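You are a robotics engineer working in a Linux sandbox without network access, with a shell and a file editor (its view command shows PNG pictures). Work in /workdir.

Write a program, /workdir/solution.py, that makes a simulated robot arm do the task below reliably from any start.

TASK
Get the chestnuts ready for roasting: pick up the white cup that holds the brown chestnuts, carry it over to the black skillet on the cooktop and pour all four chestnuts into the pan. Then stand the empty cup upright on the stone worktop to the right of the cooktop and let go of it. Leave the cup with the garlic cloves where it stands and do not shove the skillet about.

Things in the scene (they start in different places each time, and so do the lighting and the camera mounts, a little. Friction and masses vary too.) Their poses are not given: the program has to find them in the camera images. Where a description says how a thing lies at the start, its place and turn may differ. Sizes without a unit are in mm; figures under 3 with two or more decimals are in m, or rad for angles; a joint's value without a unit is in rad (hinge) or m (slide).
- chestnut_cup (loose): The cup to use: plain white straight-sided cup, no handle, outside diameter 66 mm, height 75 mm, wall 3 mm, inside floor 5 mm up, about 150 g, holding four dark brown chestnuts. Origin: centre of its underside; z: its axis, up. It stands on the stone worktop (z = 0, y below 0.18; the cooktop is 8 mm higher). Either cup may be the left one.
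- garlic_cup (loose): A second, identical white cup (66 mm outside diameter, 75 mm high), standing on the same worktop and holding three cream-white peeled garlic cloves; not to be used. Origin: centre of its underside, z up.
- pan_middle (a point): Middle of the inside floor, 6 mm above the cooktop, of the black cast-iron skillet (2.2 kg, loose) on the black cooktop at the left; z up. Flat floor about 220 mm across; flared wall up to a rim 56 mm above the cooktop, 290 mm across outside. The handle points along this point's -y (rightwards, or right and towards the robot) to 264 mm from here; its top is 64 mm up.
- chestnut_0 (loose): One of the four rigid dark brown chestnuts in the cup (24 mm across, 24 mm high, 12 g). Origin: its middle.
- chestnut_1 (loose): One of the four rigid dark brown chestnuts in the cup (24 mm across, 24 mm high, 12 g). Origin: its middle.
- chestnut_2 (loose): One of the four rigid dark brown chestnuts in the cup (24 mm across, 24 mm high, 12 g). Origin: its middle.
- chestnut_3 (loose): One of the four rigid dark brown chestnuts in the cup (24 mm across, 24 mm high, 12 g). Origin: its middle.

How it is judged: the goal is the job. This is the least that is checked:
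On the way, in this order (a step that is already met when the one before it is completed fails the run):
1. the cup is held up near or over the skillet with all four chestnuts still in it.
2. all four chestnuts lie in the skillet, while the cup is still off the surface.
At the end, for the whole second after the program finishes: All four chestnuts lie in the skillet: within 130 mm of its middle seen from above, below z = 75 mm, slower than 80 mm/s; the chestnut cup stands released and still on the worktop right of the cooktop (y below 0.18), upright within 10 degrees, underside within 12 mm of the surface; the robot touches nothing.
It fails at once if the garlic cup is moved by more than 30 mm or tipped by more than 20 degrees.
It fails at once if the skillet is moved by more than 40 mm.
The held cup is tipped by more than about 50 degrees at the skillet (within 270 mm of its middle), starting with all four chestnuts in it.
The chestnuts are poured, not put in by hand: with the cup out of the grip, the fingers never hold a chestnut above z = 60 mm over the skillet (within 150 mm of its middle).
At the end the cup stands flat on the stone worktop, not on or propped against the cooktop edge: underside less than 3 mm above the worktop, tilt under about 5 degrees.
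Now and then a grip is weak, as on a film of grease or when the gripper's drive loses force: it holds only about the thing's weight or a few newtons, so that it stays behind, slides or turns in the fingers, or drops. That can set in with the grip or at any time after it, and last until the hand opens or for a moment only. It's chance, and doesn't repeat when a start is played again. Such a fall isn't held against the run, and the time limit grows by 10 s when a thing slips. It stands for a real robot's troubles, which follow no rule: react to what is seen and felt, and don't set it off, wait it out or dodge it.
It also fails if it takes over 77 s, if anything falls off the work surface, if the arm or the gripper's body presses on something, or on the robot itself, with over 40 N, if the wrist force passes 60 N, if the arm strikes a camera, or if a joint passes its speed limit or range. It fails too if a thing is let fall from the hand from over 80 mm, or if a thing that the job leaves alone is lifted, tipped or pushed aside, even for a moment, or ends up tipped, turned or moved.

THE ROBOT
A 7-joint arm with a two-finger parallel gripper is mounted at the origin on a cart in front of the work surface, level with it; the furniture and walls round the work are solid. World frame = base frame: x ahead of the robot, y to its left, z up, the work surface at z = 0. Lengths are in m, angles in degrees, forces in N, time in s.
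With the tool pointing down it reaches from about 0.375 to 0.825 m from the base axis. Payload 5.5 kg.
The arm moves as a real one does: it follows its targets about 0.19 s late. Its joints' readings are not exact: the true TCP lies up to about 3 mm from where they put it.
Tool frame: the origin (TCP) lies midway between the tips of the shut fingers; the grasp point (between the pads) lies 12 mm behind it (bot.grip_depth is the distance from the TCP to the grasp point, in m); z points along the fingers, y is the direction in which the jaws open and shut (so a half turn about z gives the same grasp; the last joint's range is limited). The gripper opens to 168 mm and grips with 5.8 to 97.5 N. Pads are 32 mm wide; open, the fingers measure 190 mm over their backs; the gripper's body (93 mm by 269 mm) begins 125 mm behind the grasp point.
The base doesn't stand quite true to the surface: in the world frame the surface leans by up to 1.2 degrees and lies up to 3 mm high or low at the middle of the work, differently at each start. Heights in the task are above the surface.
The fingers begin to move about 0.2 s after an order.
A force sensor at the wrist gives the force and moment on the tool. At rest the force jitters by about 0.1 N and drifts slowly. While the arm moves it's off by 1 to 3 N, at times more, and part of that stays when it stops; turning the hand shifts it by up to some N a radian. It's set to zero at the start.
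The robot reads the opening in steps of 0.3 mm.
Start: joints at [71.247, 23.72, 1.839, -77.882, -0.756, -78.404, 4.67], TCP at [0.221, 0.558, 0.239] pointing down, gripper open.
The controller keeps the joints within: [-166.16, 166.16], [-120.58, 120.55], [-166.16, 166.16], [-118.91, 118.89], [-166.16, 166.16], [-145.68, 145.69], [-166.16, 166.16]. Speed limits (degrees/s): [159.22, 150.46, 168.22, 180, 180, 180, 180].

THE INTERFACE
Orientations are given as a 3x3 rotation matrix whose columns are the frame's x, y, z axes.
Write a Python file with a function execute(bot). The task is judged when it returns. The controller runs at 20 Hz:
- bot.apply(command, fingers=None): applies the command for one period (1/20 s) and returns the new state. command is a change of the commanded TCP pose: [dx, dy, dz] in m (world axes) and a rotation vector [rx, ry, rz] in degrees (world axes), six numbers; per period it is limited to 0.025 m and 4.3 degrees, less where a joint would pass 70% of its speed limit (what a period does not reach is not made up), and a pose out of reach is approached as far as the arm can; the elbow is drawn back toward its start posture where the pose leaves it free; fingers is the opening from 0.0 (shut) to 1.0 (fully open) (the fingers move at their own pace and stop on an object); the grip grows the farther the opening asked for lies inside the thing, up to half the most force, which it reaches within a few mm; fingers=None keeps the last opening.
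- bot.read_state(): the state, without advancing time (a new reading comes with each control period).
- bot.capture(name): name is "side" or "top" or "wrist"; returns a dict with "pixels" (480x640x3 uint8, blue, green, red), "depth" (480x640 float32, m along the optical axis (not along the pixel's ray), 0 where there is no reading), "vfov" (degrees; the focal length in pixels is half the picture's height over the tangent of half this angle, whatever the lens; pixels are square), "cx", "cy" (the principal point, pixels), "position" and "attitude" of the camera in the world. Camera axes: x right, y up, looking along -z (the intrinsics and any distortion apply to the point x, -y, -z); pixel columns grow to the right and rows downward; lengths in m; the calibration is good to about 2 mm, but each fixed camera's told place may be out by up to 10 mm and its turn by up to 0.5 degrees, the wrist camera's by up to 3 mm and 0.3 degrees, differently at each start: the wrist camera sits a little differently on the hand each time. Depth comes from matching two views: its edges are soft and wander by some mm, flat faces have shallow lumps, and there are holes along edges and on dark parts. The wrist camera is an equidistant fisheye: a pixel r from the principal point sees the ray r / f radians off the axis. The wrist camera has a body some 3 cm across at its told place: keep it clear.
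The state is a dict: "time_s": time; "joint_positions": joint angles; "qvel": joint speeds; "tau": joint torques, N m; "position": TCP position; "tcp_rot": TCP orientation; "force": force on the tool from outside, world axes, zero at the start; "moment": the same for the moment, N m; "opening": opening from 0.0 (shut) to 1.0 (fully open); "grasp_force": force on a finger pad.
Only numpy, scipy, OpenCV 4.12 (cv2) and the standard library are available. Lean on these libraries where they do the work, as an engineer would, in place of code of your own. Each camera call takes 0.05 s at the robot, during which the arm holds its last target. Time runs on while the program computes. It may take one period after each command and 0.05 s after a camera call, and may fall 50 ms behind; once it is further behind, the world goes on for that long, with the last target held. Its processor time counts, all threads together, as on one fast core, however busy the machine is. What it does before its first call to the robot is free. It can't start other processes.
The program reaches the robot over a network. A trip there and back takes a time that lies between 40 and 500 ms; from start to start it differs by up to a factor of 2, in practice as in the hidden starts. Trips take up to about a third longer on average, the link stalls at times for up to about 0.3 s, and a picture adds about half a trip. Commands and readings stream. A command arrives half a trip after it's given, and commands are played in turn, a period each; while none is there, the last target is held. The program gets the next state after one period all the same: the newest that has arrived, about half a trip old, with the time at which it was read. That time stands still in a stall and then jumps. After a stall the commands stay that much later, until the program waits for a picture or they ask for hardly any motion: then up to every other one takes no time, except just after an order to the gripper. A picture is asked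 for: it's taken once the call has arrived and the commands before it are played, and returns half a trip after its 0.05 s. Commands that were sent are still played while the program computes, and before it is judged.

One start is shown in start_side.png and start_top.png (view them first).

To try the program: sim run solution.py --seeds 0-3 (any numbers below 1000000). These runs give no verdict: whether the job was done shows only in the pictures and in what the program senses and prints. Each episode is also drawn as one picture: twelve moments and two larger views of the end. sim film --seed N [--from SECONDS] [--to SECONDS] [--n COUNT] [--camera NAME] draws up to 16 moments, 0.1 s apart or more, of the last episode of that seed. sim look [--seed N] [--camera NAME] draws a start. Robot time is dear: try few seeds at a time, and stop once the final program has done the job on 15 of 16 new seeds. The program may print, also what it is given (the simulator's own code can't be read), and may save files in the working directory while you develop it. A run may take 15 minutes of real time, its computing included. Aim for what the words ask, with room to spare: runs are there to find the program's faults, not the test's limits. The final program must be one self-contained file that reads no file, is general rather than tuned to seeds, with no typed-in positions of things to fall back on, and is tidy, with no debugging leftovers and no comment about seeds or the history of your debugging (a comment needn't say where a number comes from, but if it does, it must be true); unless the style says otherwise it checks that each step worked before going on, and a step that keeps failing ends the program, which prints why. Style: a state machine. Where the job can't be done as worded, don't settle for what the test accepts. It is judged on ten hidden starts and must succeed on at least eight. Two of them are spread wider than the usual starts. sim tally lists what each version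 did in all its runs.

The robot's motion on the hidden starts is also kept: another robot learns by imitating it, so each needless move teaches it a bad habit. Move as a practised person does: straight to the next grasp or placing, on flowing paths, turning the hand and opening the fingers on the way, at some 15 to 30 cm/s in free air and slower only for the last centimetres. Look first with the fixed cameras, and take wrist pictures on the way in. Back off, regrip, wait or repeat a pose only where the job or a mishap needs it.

View /workdir/start_side.png

View /workdir/start_top.png

```bash
cd /workdir; ls -la; sim --help; sim run --help; sim look --help; nproc; python3 -V; python3 -c "import matplotlib"
```

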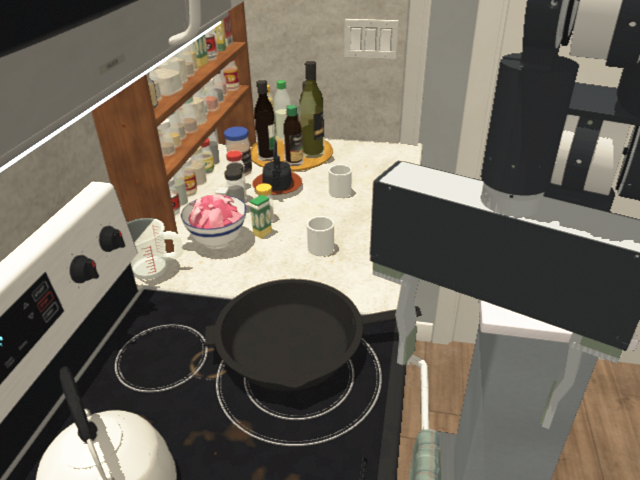

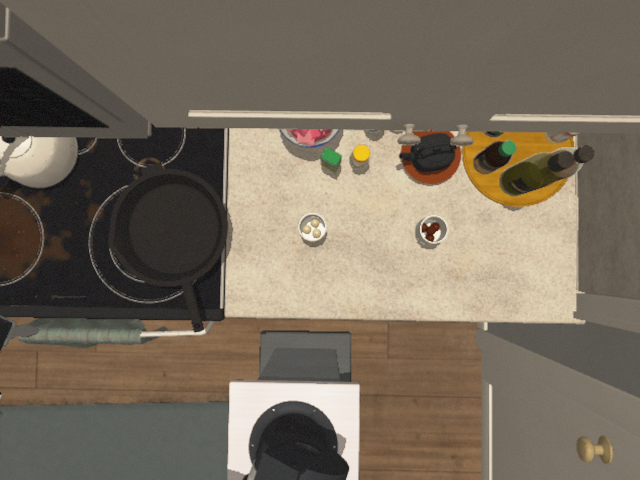

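```text
total 868
drwxr-xr-x  3 agent agent   4096 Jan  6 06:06 .
drwxr-xr-x 23 root  root    4096 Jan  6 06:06 ..
drwxr-xr-x  2 agent agent   4096 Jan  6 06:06 pics
-rw-r--r--  1 agent agent 410507 Jan  1  1970 start_side.png
-rw-r--r--  1 agent agent 462115 Jan  1  1970 start_top.png
usage: sim [-h] {run,look,film,tally} ...

positional arguments:
  {run,look,film,tally}

options:
  -h, --help            show this help message and exit
usage: sim run [-h] [--seeds SEEDS] [--film] program

positional arguments:
  program

options:
  -h, --help     show this help message and exit
  --seeds SEEDS
  --film
usage: sim look [-h] [--seed SEED] [--camera CAMERA]

options:
  -h, --help       show this help message and exit
  --seed SEED
  --camera CAMERA
4
Python 3.13.15
Traceback (most recent call last):
  File "<string>", line 1, in <module>
    import matplotlib
ModuleNotFoundError: No module named 'matplotlib'
```

```bash
cd /workdir; for s in 1 2 3 4 5 6; do sim look --seed $s --camera top; done; sim look --seed 1 --camera wrist; ls pics; sim tally
cat > probe.py <<'E'
import numpy as np, pickle, time
def execute(bot):
    s=bot.read_state(); print(s, bot.grip_depth, [a for a in dir(bot) if not a.startswith('_')])
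    d={'s':s}
    for n in ('top','side','wrist'):
        d[n]=bot.capture(n); print(n,{k:v for k,v in d[n].items() if k not in('pixels','depth')}, bot.read_state()['time_s'])
    pickle.dump(d,open('data/p_%d.pkl'%int(time.time()*1000),'wb'))
E
mkdir -p data; sim run probe.py --seeds 0-1; ls data pics
```

```text
picture: /workdir/pics/look_1.png
picture: /workdir/pics/look_2.png
picture: /workdir/pics/look_3.png
picture: /workdir/pics/look_4.png
picture: /workdir/pics/look_5.png
picture: /workdir/pics/look_6.png
picture: /workdir/pics/look_7.png
look_1.png
look_2.png
look_3.png
look_4.png
look_5.png
look_6.png
look_7.png
no runs yet
seed 0: ran (2.0 s)
  peaks (forces smoothed over 0.04 s; joint_speed as a share of its limit): {'wrist_N': 0.09, 'joint_speed': 0.0}
  printed:
    {'time_s': 0.0, 'joint_positions': array([ 71.24676478,  23.7526022 ,   1.84329047, -77.90779122,
            -0.75195445, -78.40483014,   4.67071292]), 'qvel': array([-0.0517522 , -0.01955109, -0.04097657, -0.00222297,  0.02254303,
            0.06910696,  0.00824876]), 'tau': array([-1.21145294e-01, -9.01357327e+01, -3.74797934e+00,  3.52514428e+01,
           -1.75600285e+00, -5.48239610e-02,  1.37481155e-02]), 'position': array([0.22060847, 0.55769351, 0.23800588]), 'tcp_rot': array([[ 3.67878789e-01,  9.29873680e-01, -3.68864986e-04],
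           [ 9.29873282e-01, -3.67878973e-01, -8.60167961e-04],
           [-9.35545220e-04, -2.65601478e-05, -9.99999562e-01]]), 'force': array([0., 0., 0.]), 'moment': array([-0.00202664, -0.0013109 , -0.00304838]), 'grasp_force': 0.0, 'opening': 0.999654103053435} 0.0115 ['PlanningError', 'apply', 'capture', 'grip_depth', 'read_state']
    top {'vfov': 46.99421544160363, 'cx': 314.8689591289079, 'cy': 232.8371765976153, 'position': array([ 0.44696179, -0.0445881 ,  1.37158246]), 'attitude': array([[-1.66722599e-04,  9.97220181e-01, -7.45109593e-02],
           [-9.99952109e-01, -8.95363077e-04, -9.74567396e-03],
           [-9.78529711e-03,  7.45057661e-02,  9.97172572e-01]])} 0.175
    side {'vfov': 47.9664880582432, 'cx': 320.8507740730663, 'cy': 233.67569171073805, 'position': array([0.30146879, 1.02312625, 0.7943016 ]), 'attitude': array([[-0.98100676,  0.09920106, -0.16668796],
           [-0.19368515, -0.54779684,  0.81388248],
           [-0.01057314,  0.8307092 ,  0.55660618]])} 0.4083
    wrist {'vfov': 65.70646984690485, 'cx': 311.30064730766827, 'cy': 250.8731141973194, 'position': array([0.23460716, 0.63869711, 0.47666791]), 'attitude': array([[ 9.30020254e-01,  3.58172058e-01,  8.23110236e-02],
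           [-3.67508247e-01,  9.06471240e-01,  2.07960526e-01],
           [-1.26926007e-04, -2.23657481e-01,  9.74667797e-01]])} 0.6333
seed 1: ran (2.02 s)
  peaks (forces smoothed over 0.04 s; joint_speed as a share of its limit): {'wrist_N': 0.08, 'joint_speed': 0.0}
  printed:
    {'time_s': 0.0, 'joint_positions': array([ 71.2480725 ,  23.75260915,   1.84247182, -77.90868252,
            -0.75157648, -78.40339485,   4.66929454]), 'qvel': array([-0.04178334, -0.00679165,  0.05577665,  0.04054048,  0.02713669,
            0.04402072,  0.02582497]), 'tau': array([-1.23179325e+00, -8.83760529e+01, -3.96962645e+00,  2.91407906e+01,
           -1.82166959e+00,  5.25947575e-02,  1.35436483e-02]), 'position': array([0.22060112, 0.55769783, 0.23799986]), 'tcp_rot': array([[ 3.67847762e-01,  9.29885955e-01, -3.66905306e-04],
           [ 9.29885566e-01, -3.67847944e-01, -8.51159600e-04],
           [-9.26446720e-04, -2.80827942e-05, -9.99999570e-01]]), 'force': array([0., 0., 0.]), 'moment': array([ 0.00300817, -0.00688256,  0.00203628]), 'grasp_force': 0.0, 'opening': 0.999654103053435} 0.0115 ['PlanningError', 'apply', 'capture', 'grip_depth', 'read_state']
    top {'vfov': 46.99421544160363, 'cx': 314.8689591289079, 'cy': 232.8371765976153, 'position': array([ 0.46386485, -0.03700982,  1.36229146]), 'attitude': array([[-0.01908827,  0.999236  , -0.03410367],
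           [-0.99980808, -0.01892656,  0.00505843],
           [ 0.0044091 ,  0.03419368,  0.9994055 ]])} 0.1667
    side {'vfov': 47.9664880582432, 'cx': 320.8507740730663, 'cy': 233.67569171073805, 'position': array([0.33221718, 1.03735927, 0.80536966]), 'attitude': array([[-0.98441749,  0.10811391, -0.13868522],
           [-0.17544547, -0.55058072,  0.8161371 ],
           [ 0.01187837,  0.82775132,  0.56096938]])} 0.4167
    wrist {'vfov': 65.70646984690485, 'cx': 311.30064730766827, 'cy': 250.8731141973194, 'position': array([0.23460028, 0.63870194, 0.47664671]), 'attitude': array([[ 9.30024877e-01,  3.58156729e-01,  8.23254799e-02],
           [-3.67496545e-01,  9.06467088e-01,  2.07999296e-01],
           [-1.28990362e-04, -2.23698849e-01,  9.74658303e-01]])} 0.6667
2 run
data:
p_1799215680726.pkl
p_1799215683582.pkl

pics:
look_1.png
look_2.png
look_3.png
look_4.png
look_5.png
look_6.png
look_7.png
```

```bash
cd /workdir; for s in 7 8 9 10 11 12; do sim look --seed $s --camera top; done; python3 -c "
import cv2,numpy as np
im=[cv2.imread(f'pics/look_{i}.png') for i in [1,2,3,4,5,6,8,9,10,11,12,13]]
print(im[0].shape)
cv2.imwrite('m.png',np.vstack([np.hstack([a[:400] for a in im[i:i+3]]) for i in (0,3,6,9)]))
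import pickle,glob
d=pickle.load(open(sorted(glob.glob('data/p_*'))[0],'rb'))
r=[]
for n in ('top','side','wrist'):
    D=d[n]['depth'];c=cv2.applyColorMap(np.clip(D/D.max()*255,0,255).astype('uint8'),cv2.COLORMAP_TURBO);c[D==0]=0
    r.append(np.vstack([d[n]['pixels'],c]))
cv2.imwrite('m2.png',np.hstack(r))
"
```

View /workdir/m.png

View /workdir/m2.png

```text
picture: /workdir/pics/look_8.png
picture: /workdir/pics/look_9.png
picture: /workdir/pics/look_10.png
picture: /workdir/pics/look_11.png
picture: /workdir/pics/look_12.png
picture: /workdir/pics/look_13.png
(480, 640, 3)
```

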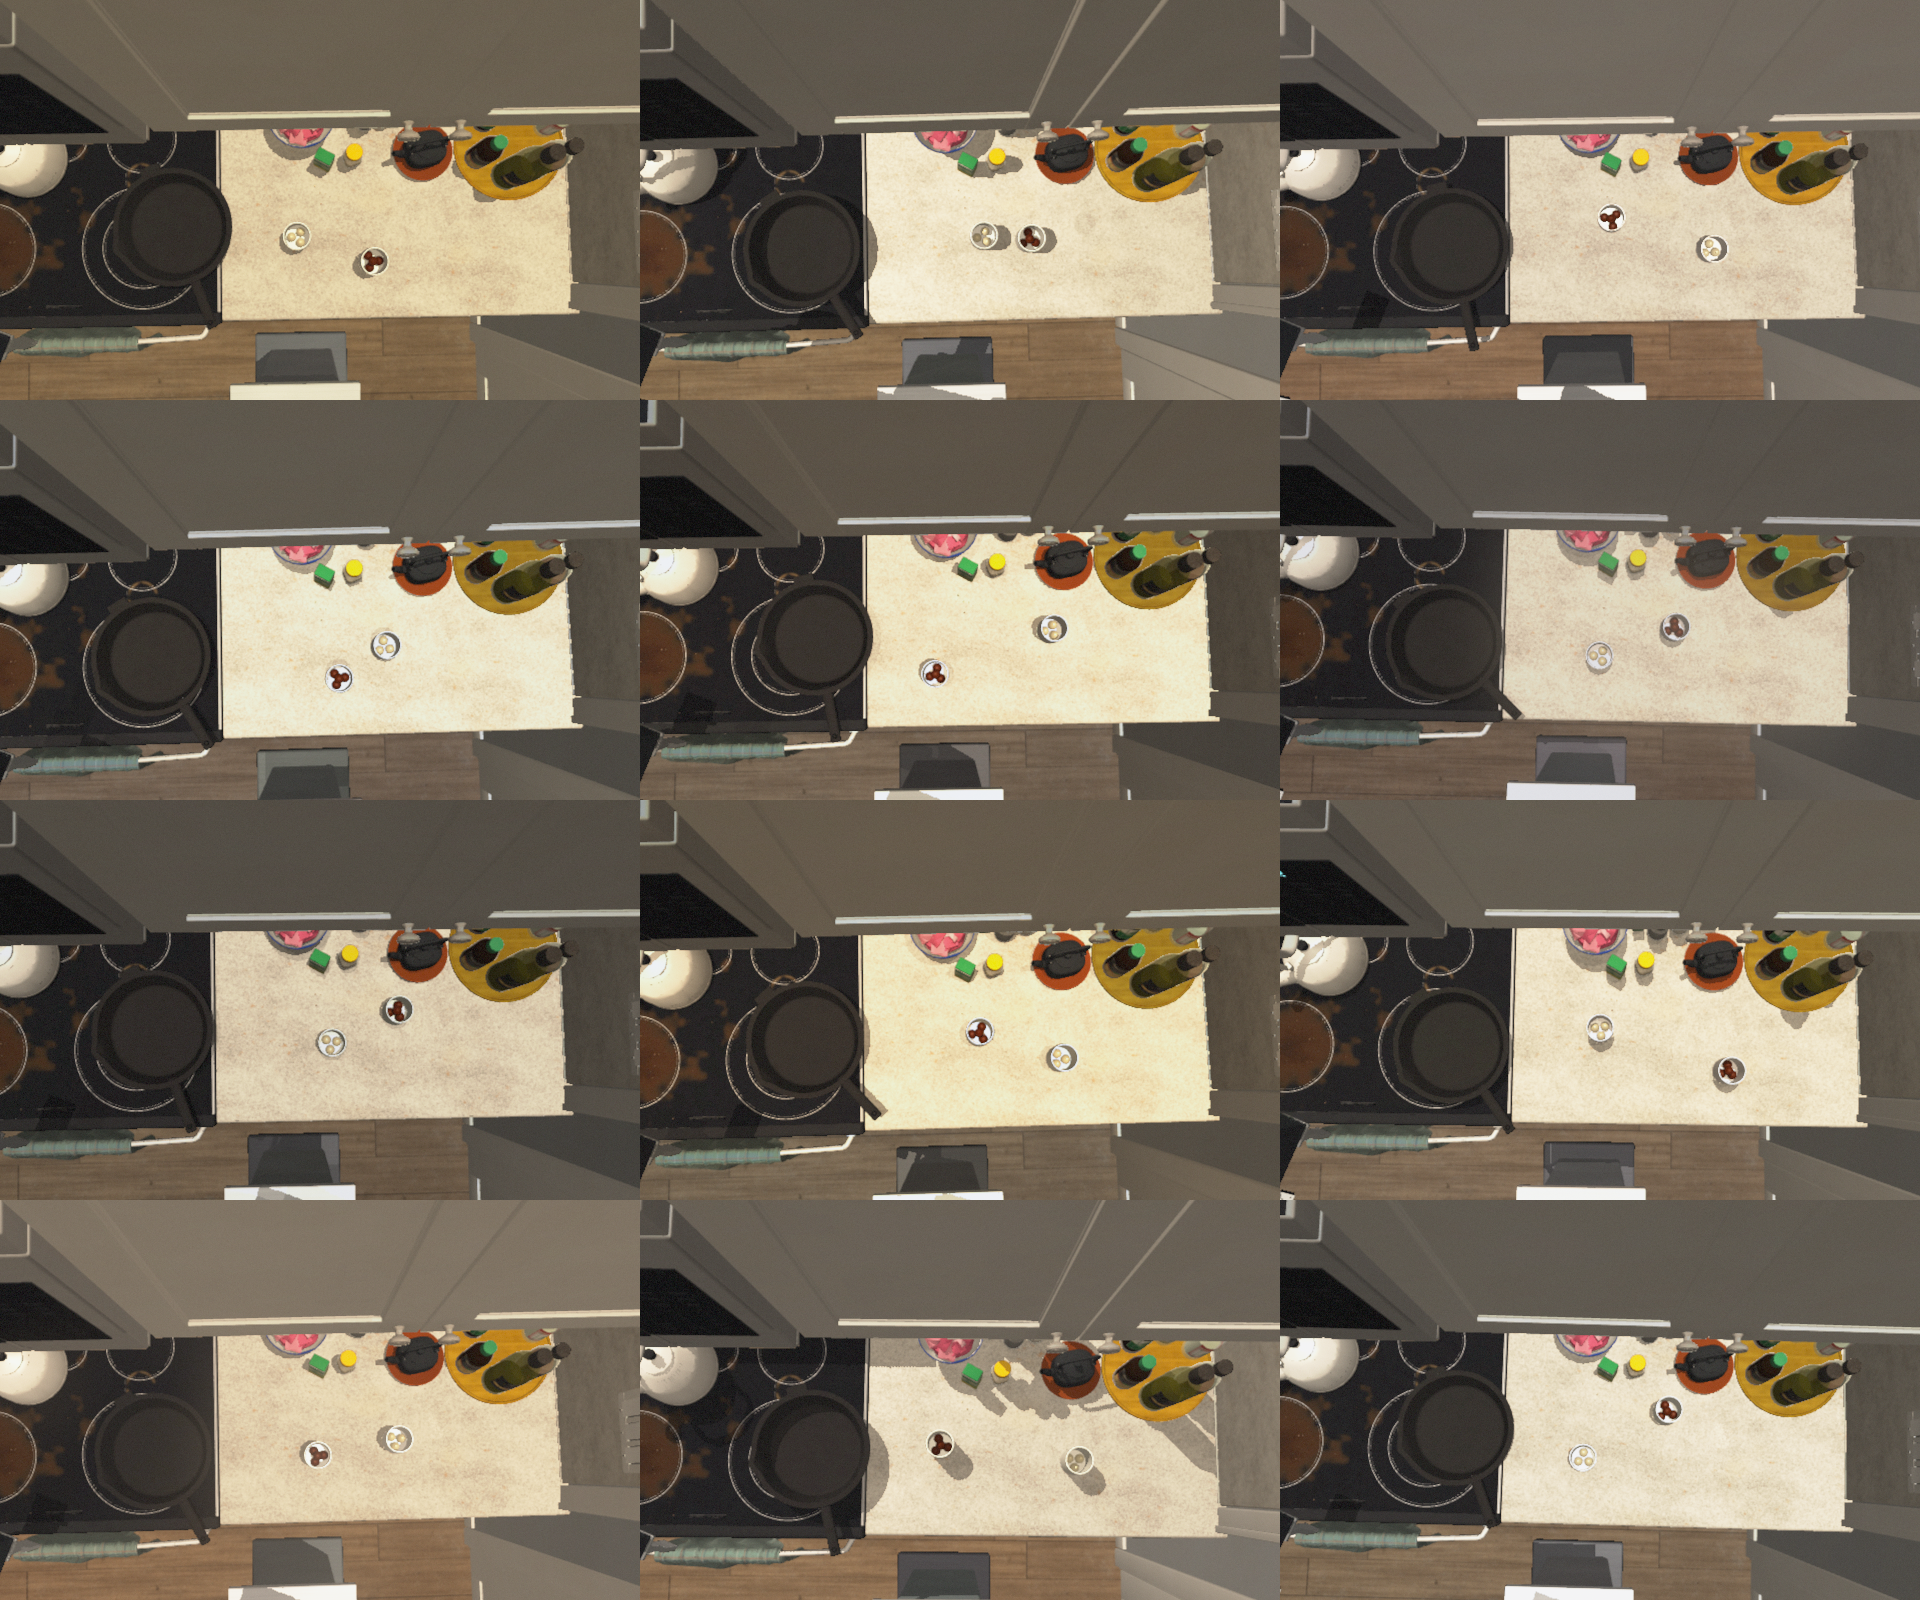

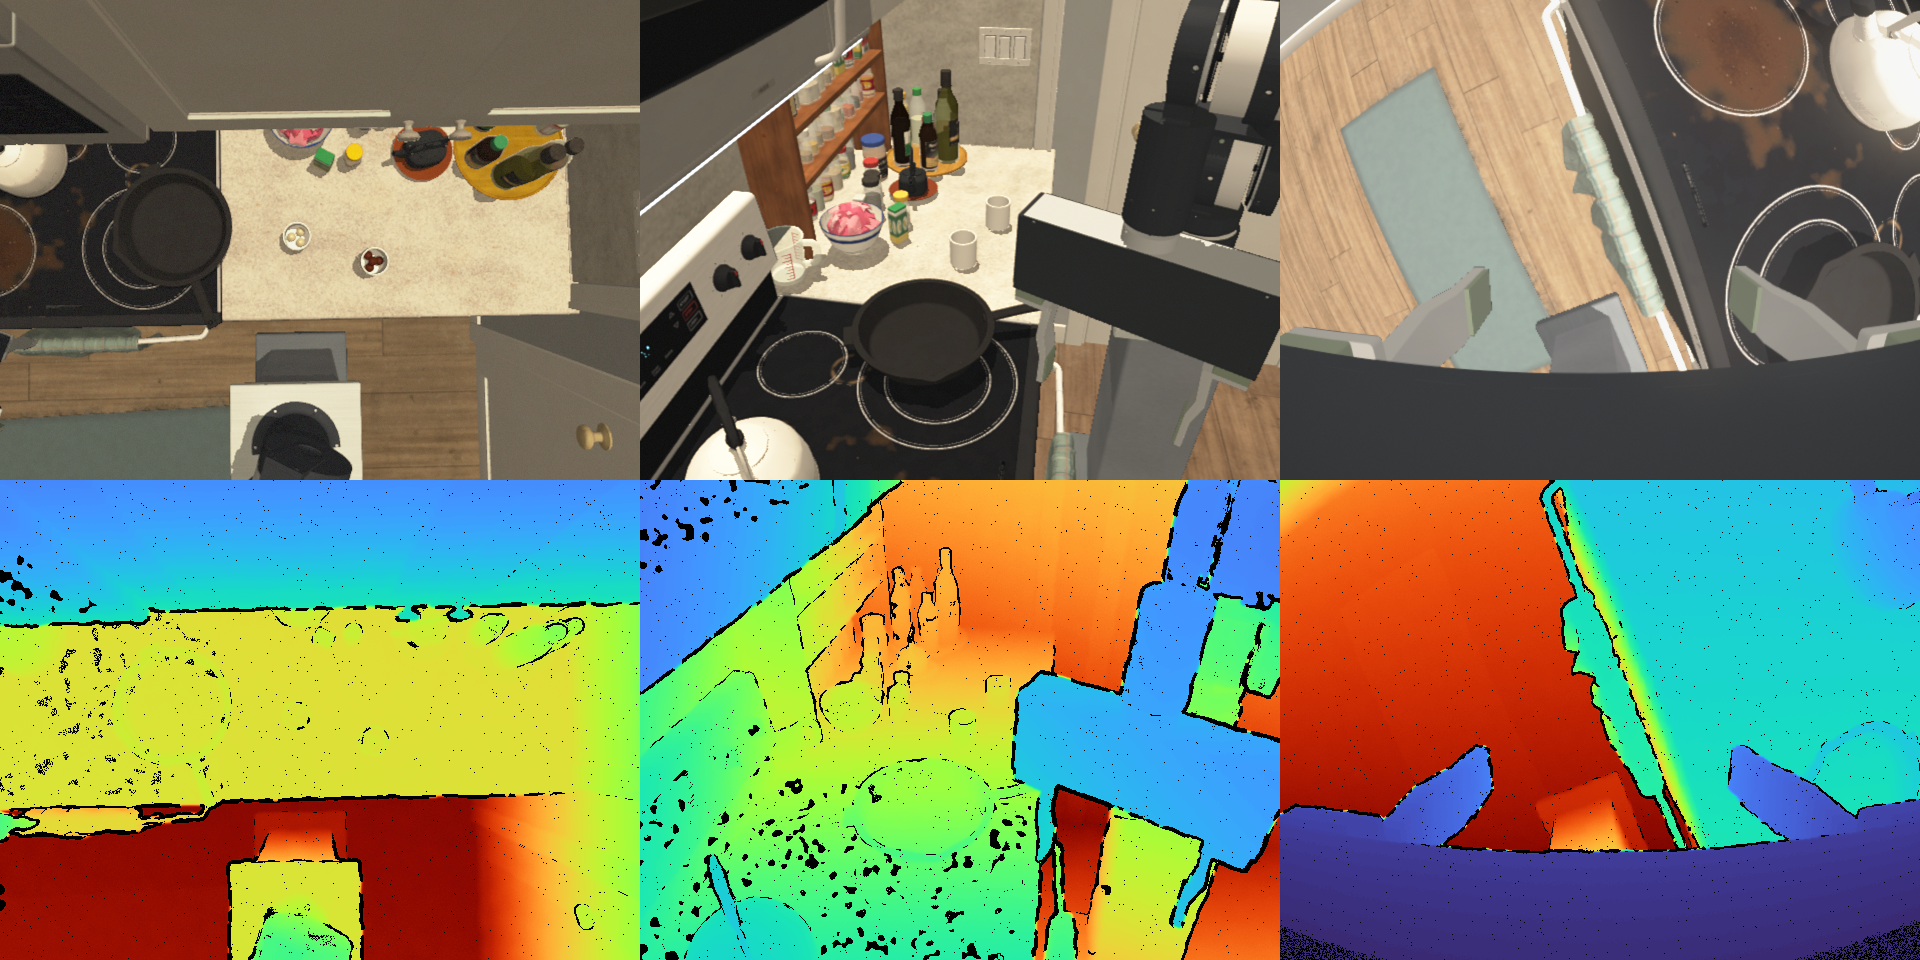

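```bash
cd /workdir; cat > util.py <<'E'
import numpy as np,cv2,pickle,glob
def cloud(c,fish=False):
    f=240/np.tan(np.radians(c['vfov'])/2)
    u,v=np.meshgrid(np.arange(640),np.arange(480))
    x=(u-c['cx'])/f;y=(v-c['cy'])/f
    if fish:
        r=np.hypot(x,y)+1e-9;k=np.tan(r)/r;x=x*k;y=y*k
    D=c['depth']
    return np.stack([x*D,-y*D,-D],-1)@c['attitude'].T+c['position']
E
python3 -c "
from util import *
d=pickle.load(open(sorted(glob.glob('data/p_*'))[0],'rb'))
P=np.vstack([cloud(d[n],n=='wrist')[d[n]['depth']>0] for n in ('top','side','wrist')])
C=np.vstack([d[n]['pixels'][d[n]['depth']>0] for n in ('top','side','wrist')])
def view(a,b,ra,rb,m,o,s=600):
    W=int((ra[1]-ra[0])*s);H=int((rb[1]-rb[0])*s);im=np.full((H,W,3),(120,60,60),np.uint8)
    p=P[m];c=C[m];i=np.argsort(o[m]);p=p[i];c=c[i]
    u=((p[:,a]-ra[0])*s).astype(int);v=((rb[1]-p[:,b])*s).astype(int);k=(u>=0)&(u<W)&(v>=0)&(v<H)
    im[v[k],u[k]]=c[k]
    for g in np.arange(-1,1.3,.1):
        x=int((g-ra[0])*s);y=int((rb[1]-g)*s)
        cv2.line(im,(x,0),(x,H),(0,160,0));cv2.line(im,(0,y),(W,y),(0,160,0))
        cv2.putText(im,'%.1f'%g,(x,12),0,.4,(0,255,255));cv2.putText(im,'%.1f'%g,(0,y),0,.4,(0,255,255))
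    return im
a=view(0,1,(-.3,1.1),(-.9,.9),(P[:,2]>-.1),P[:,2])
b=view(0,2,(-.3,1.1),(-.1,.8+.1),(P[:,1]>.2),P[:,1])[:540]
c=view(0,2,(-.3,1.1),(-.1,.9),(P[:,1]<.2)&(P[:,1]>-.6),P[:,1])[:540]
b=view(0,2,(-.3,1.1),(-.05,.86),(P[:,1]>.2),P[:,1])[:540]
c=view(0,2,(-.3,1.1),(-.05,.86),(P[:,1]<.2)&(P[:,1]>-.6),P[:,1])[:540]
cv2.imwrite('m.png',np.hstack([a[:1080],np.vstack([b,c])]))
s=d['s'];print(s['tcp_rot'].T@(d['wrist']['position']-s['position']), s['tcp_rot'].T@d['wrist']['attitude'])
"
```

View /workdir/m.png

```bash
cd /workdir; sim film --seed 0 --n 2; sim film --help; ls pics
```

```text
[ 0.08025302 -0.01678628 -0.23872083] [[ 3.77956252e-04  9.74865058e-01  2.22795818e-01]
 [ 9.99999924e-01 -3.90860152e-04  1.38228868e-05]
 [ 1.00557457e-04  2.22795796e-01 -9.74865131e-01]]
```

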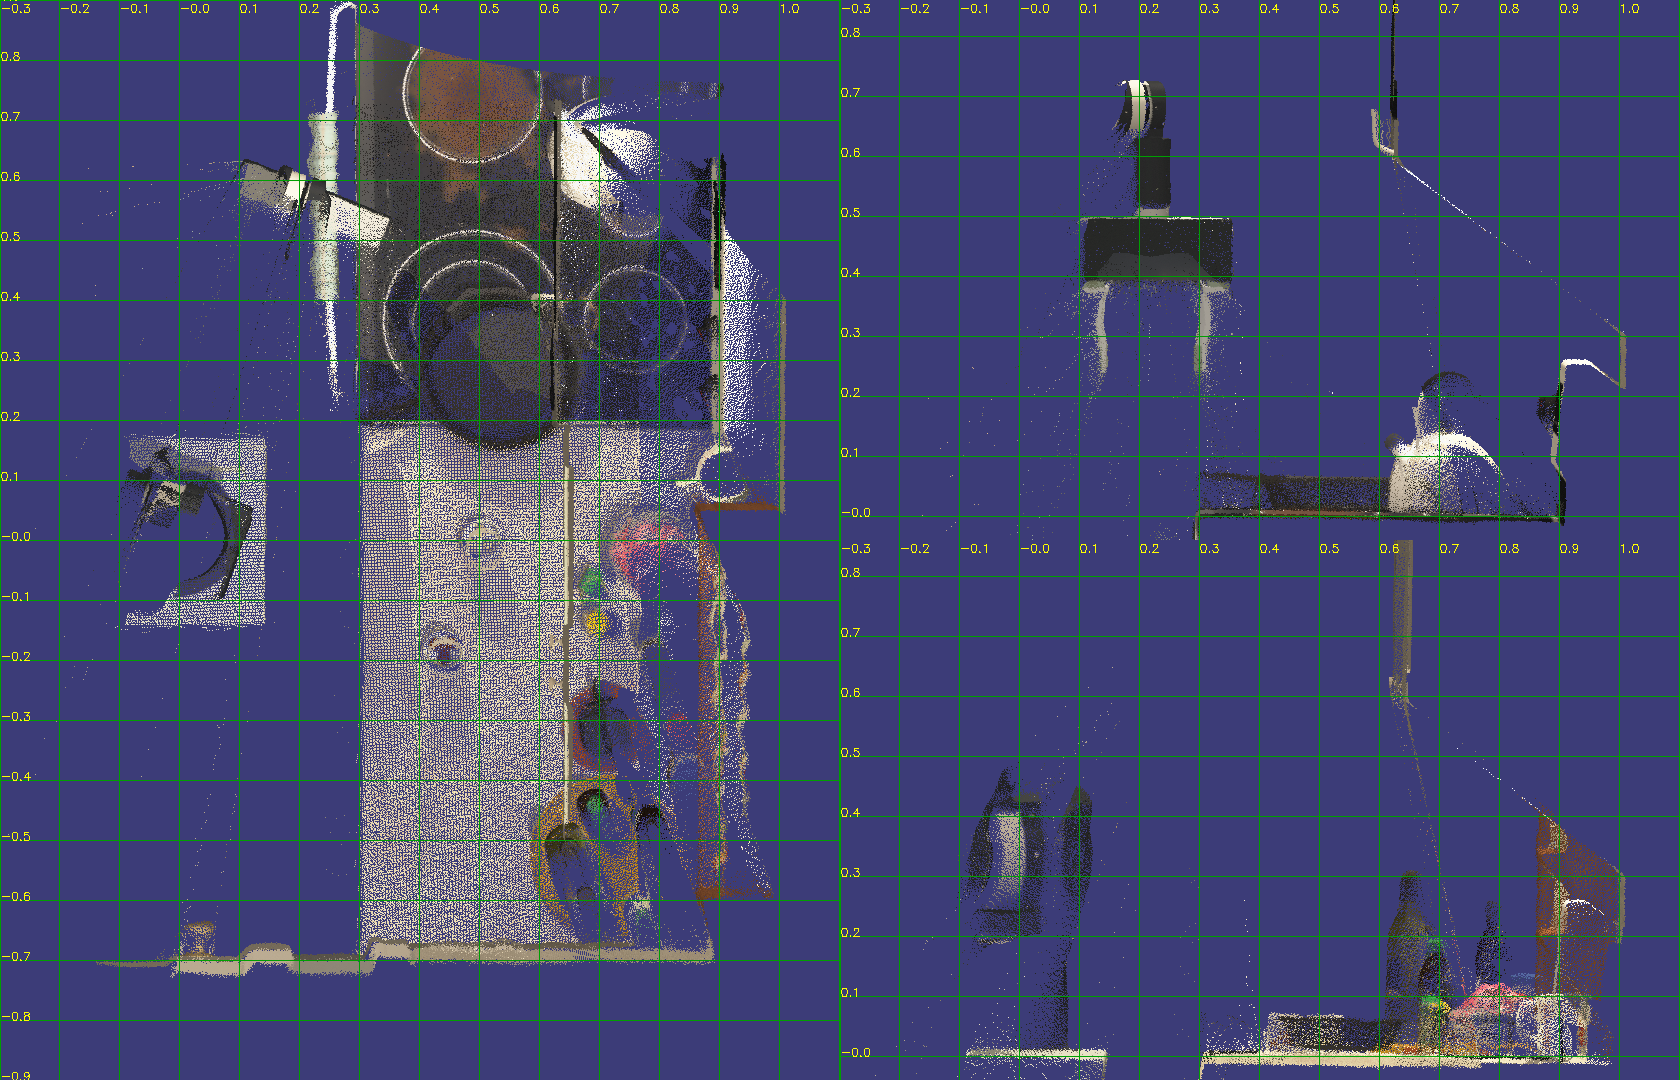

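```text
picture: /workdir/pics/part_0_0.png
usage: sim film [-h] [--seed SEED] [--from START] [--to STOP] [--n N]
                [--camera CAMERA]

options:
  -h, --help       show this help message and exit
  --seed SEED
  --from START
  --to STOP
  --n N
  --camera CAMERA
look_1.png
look_10.png
look_11.png
look_12.png
look_13.png
look_2.png
look_3.png
look_4.png
look_5.png
look_6.png
look_7.png
look_8.png
look_9.png
part_0_0.png
```

View /workdir/pics/part_0_0.png

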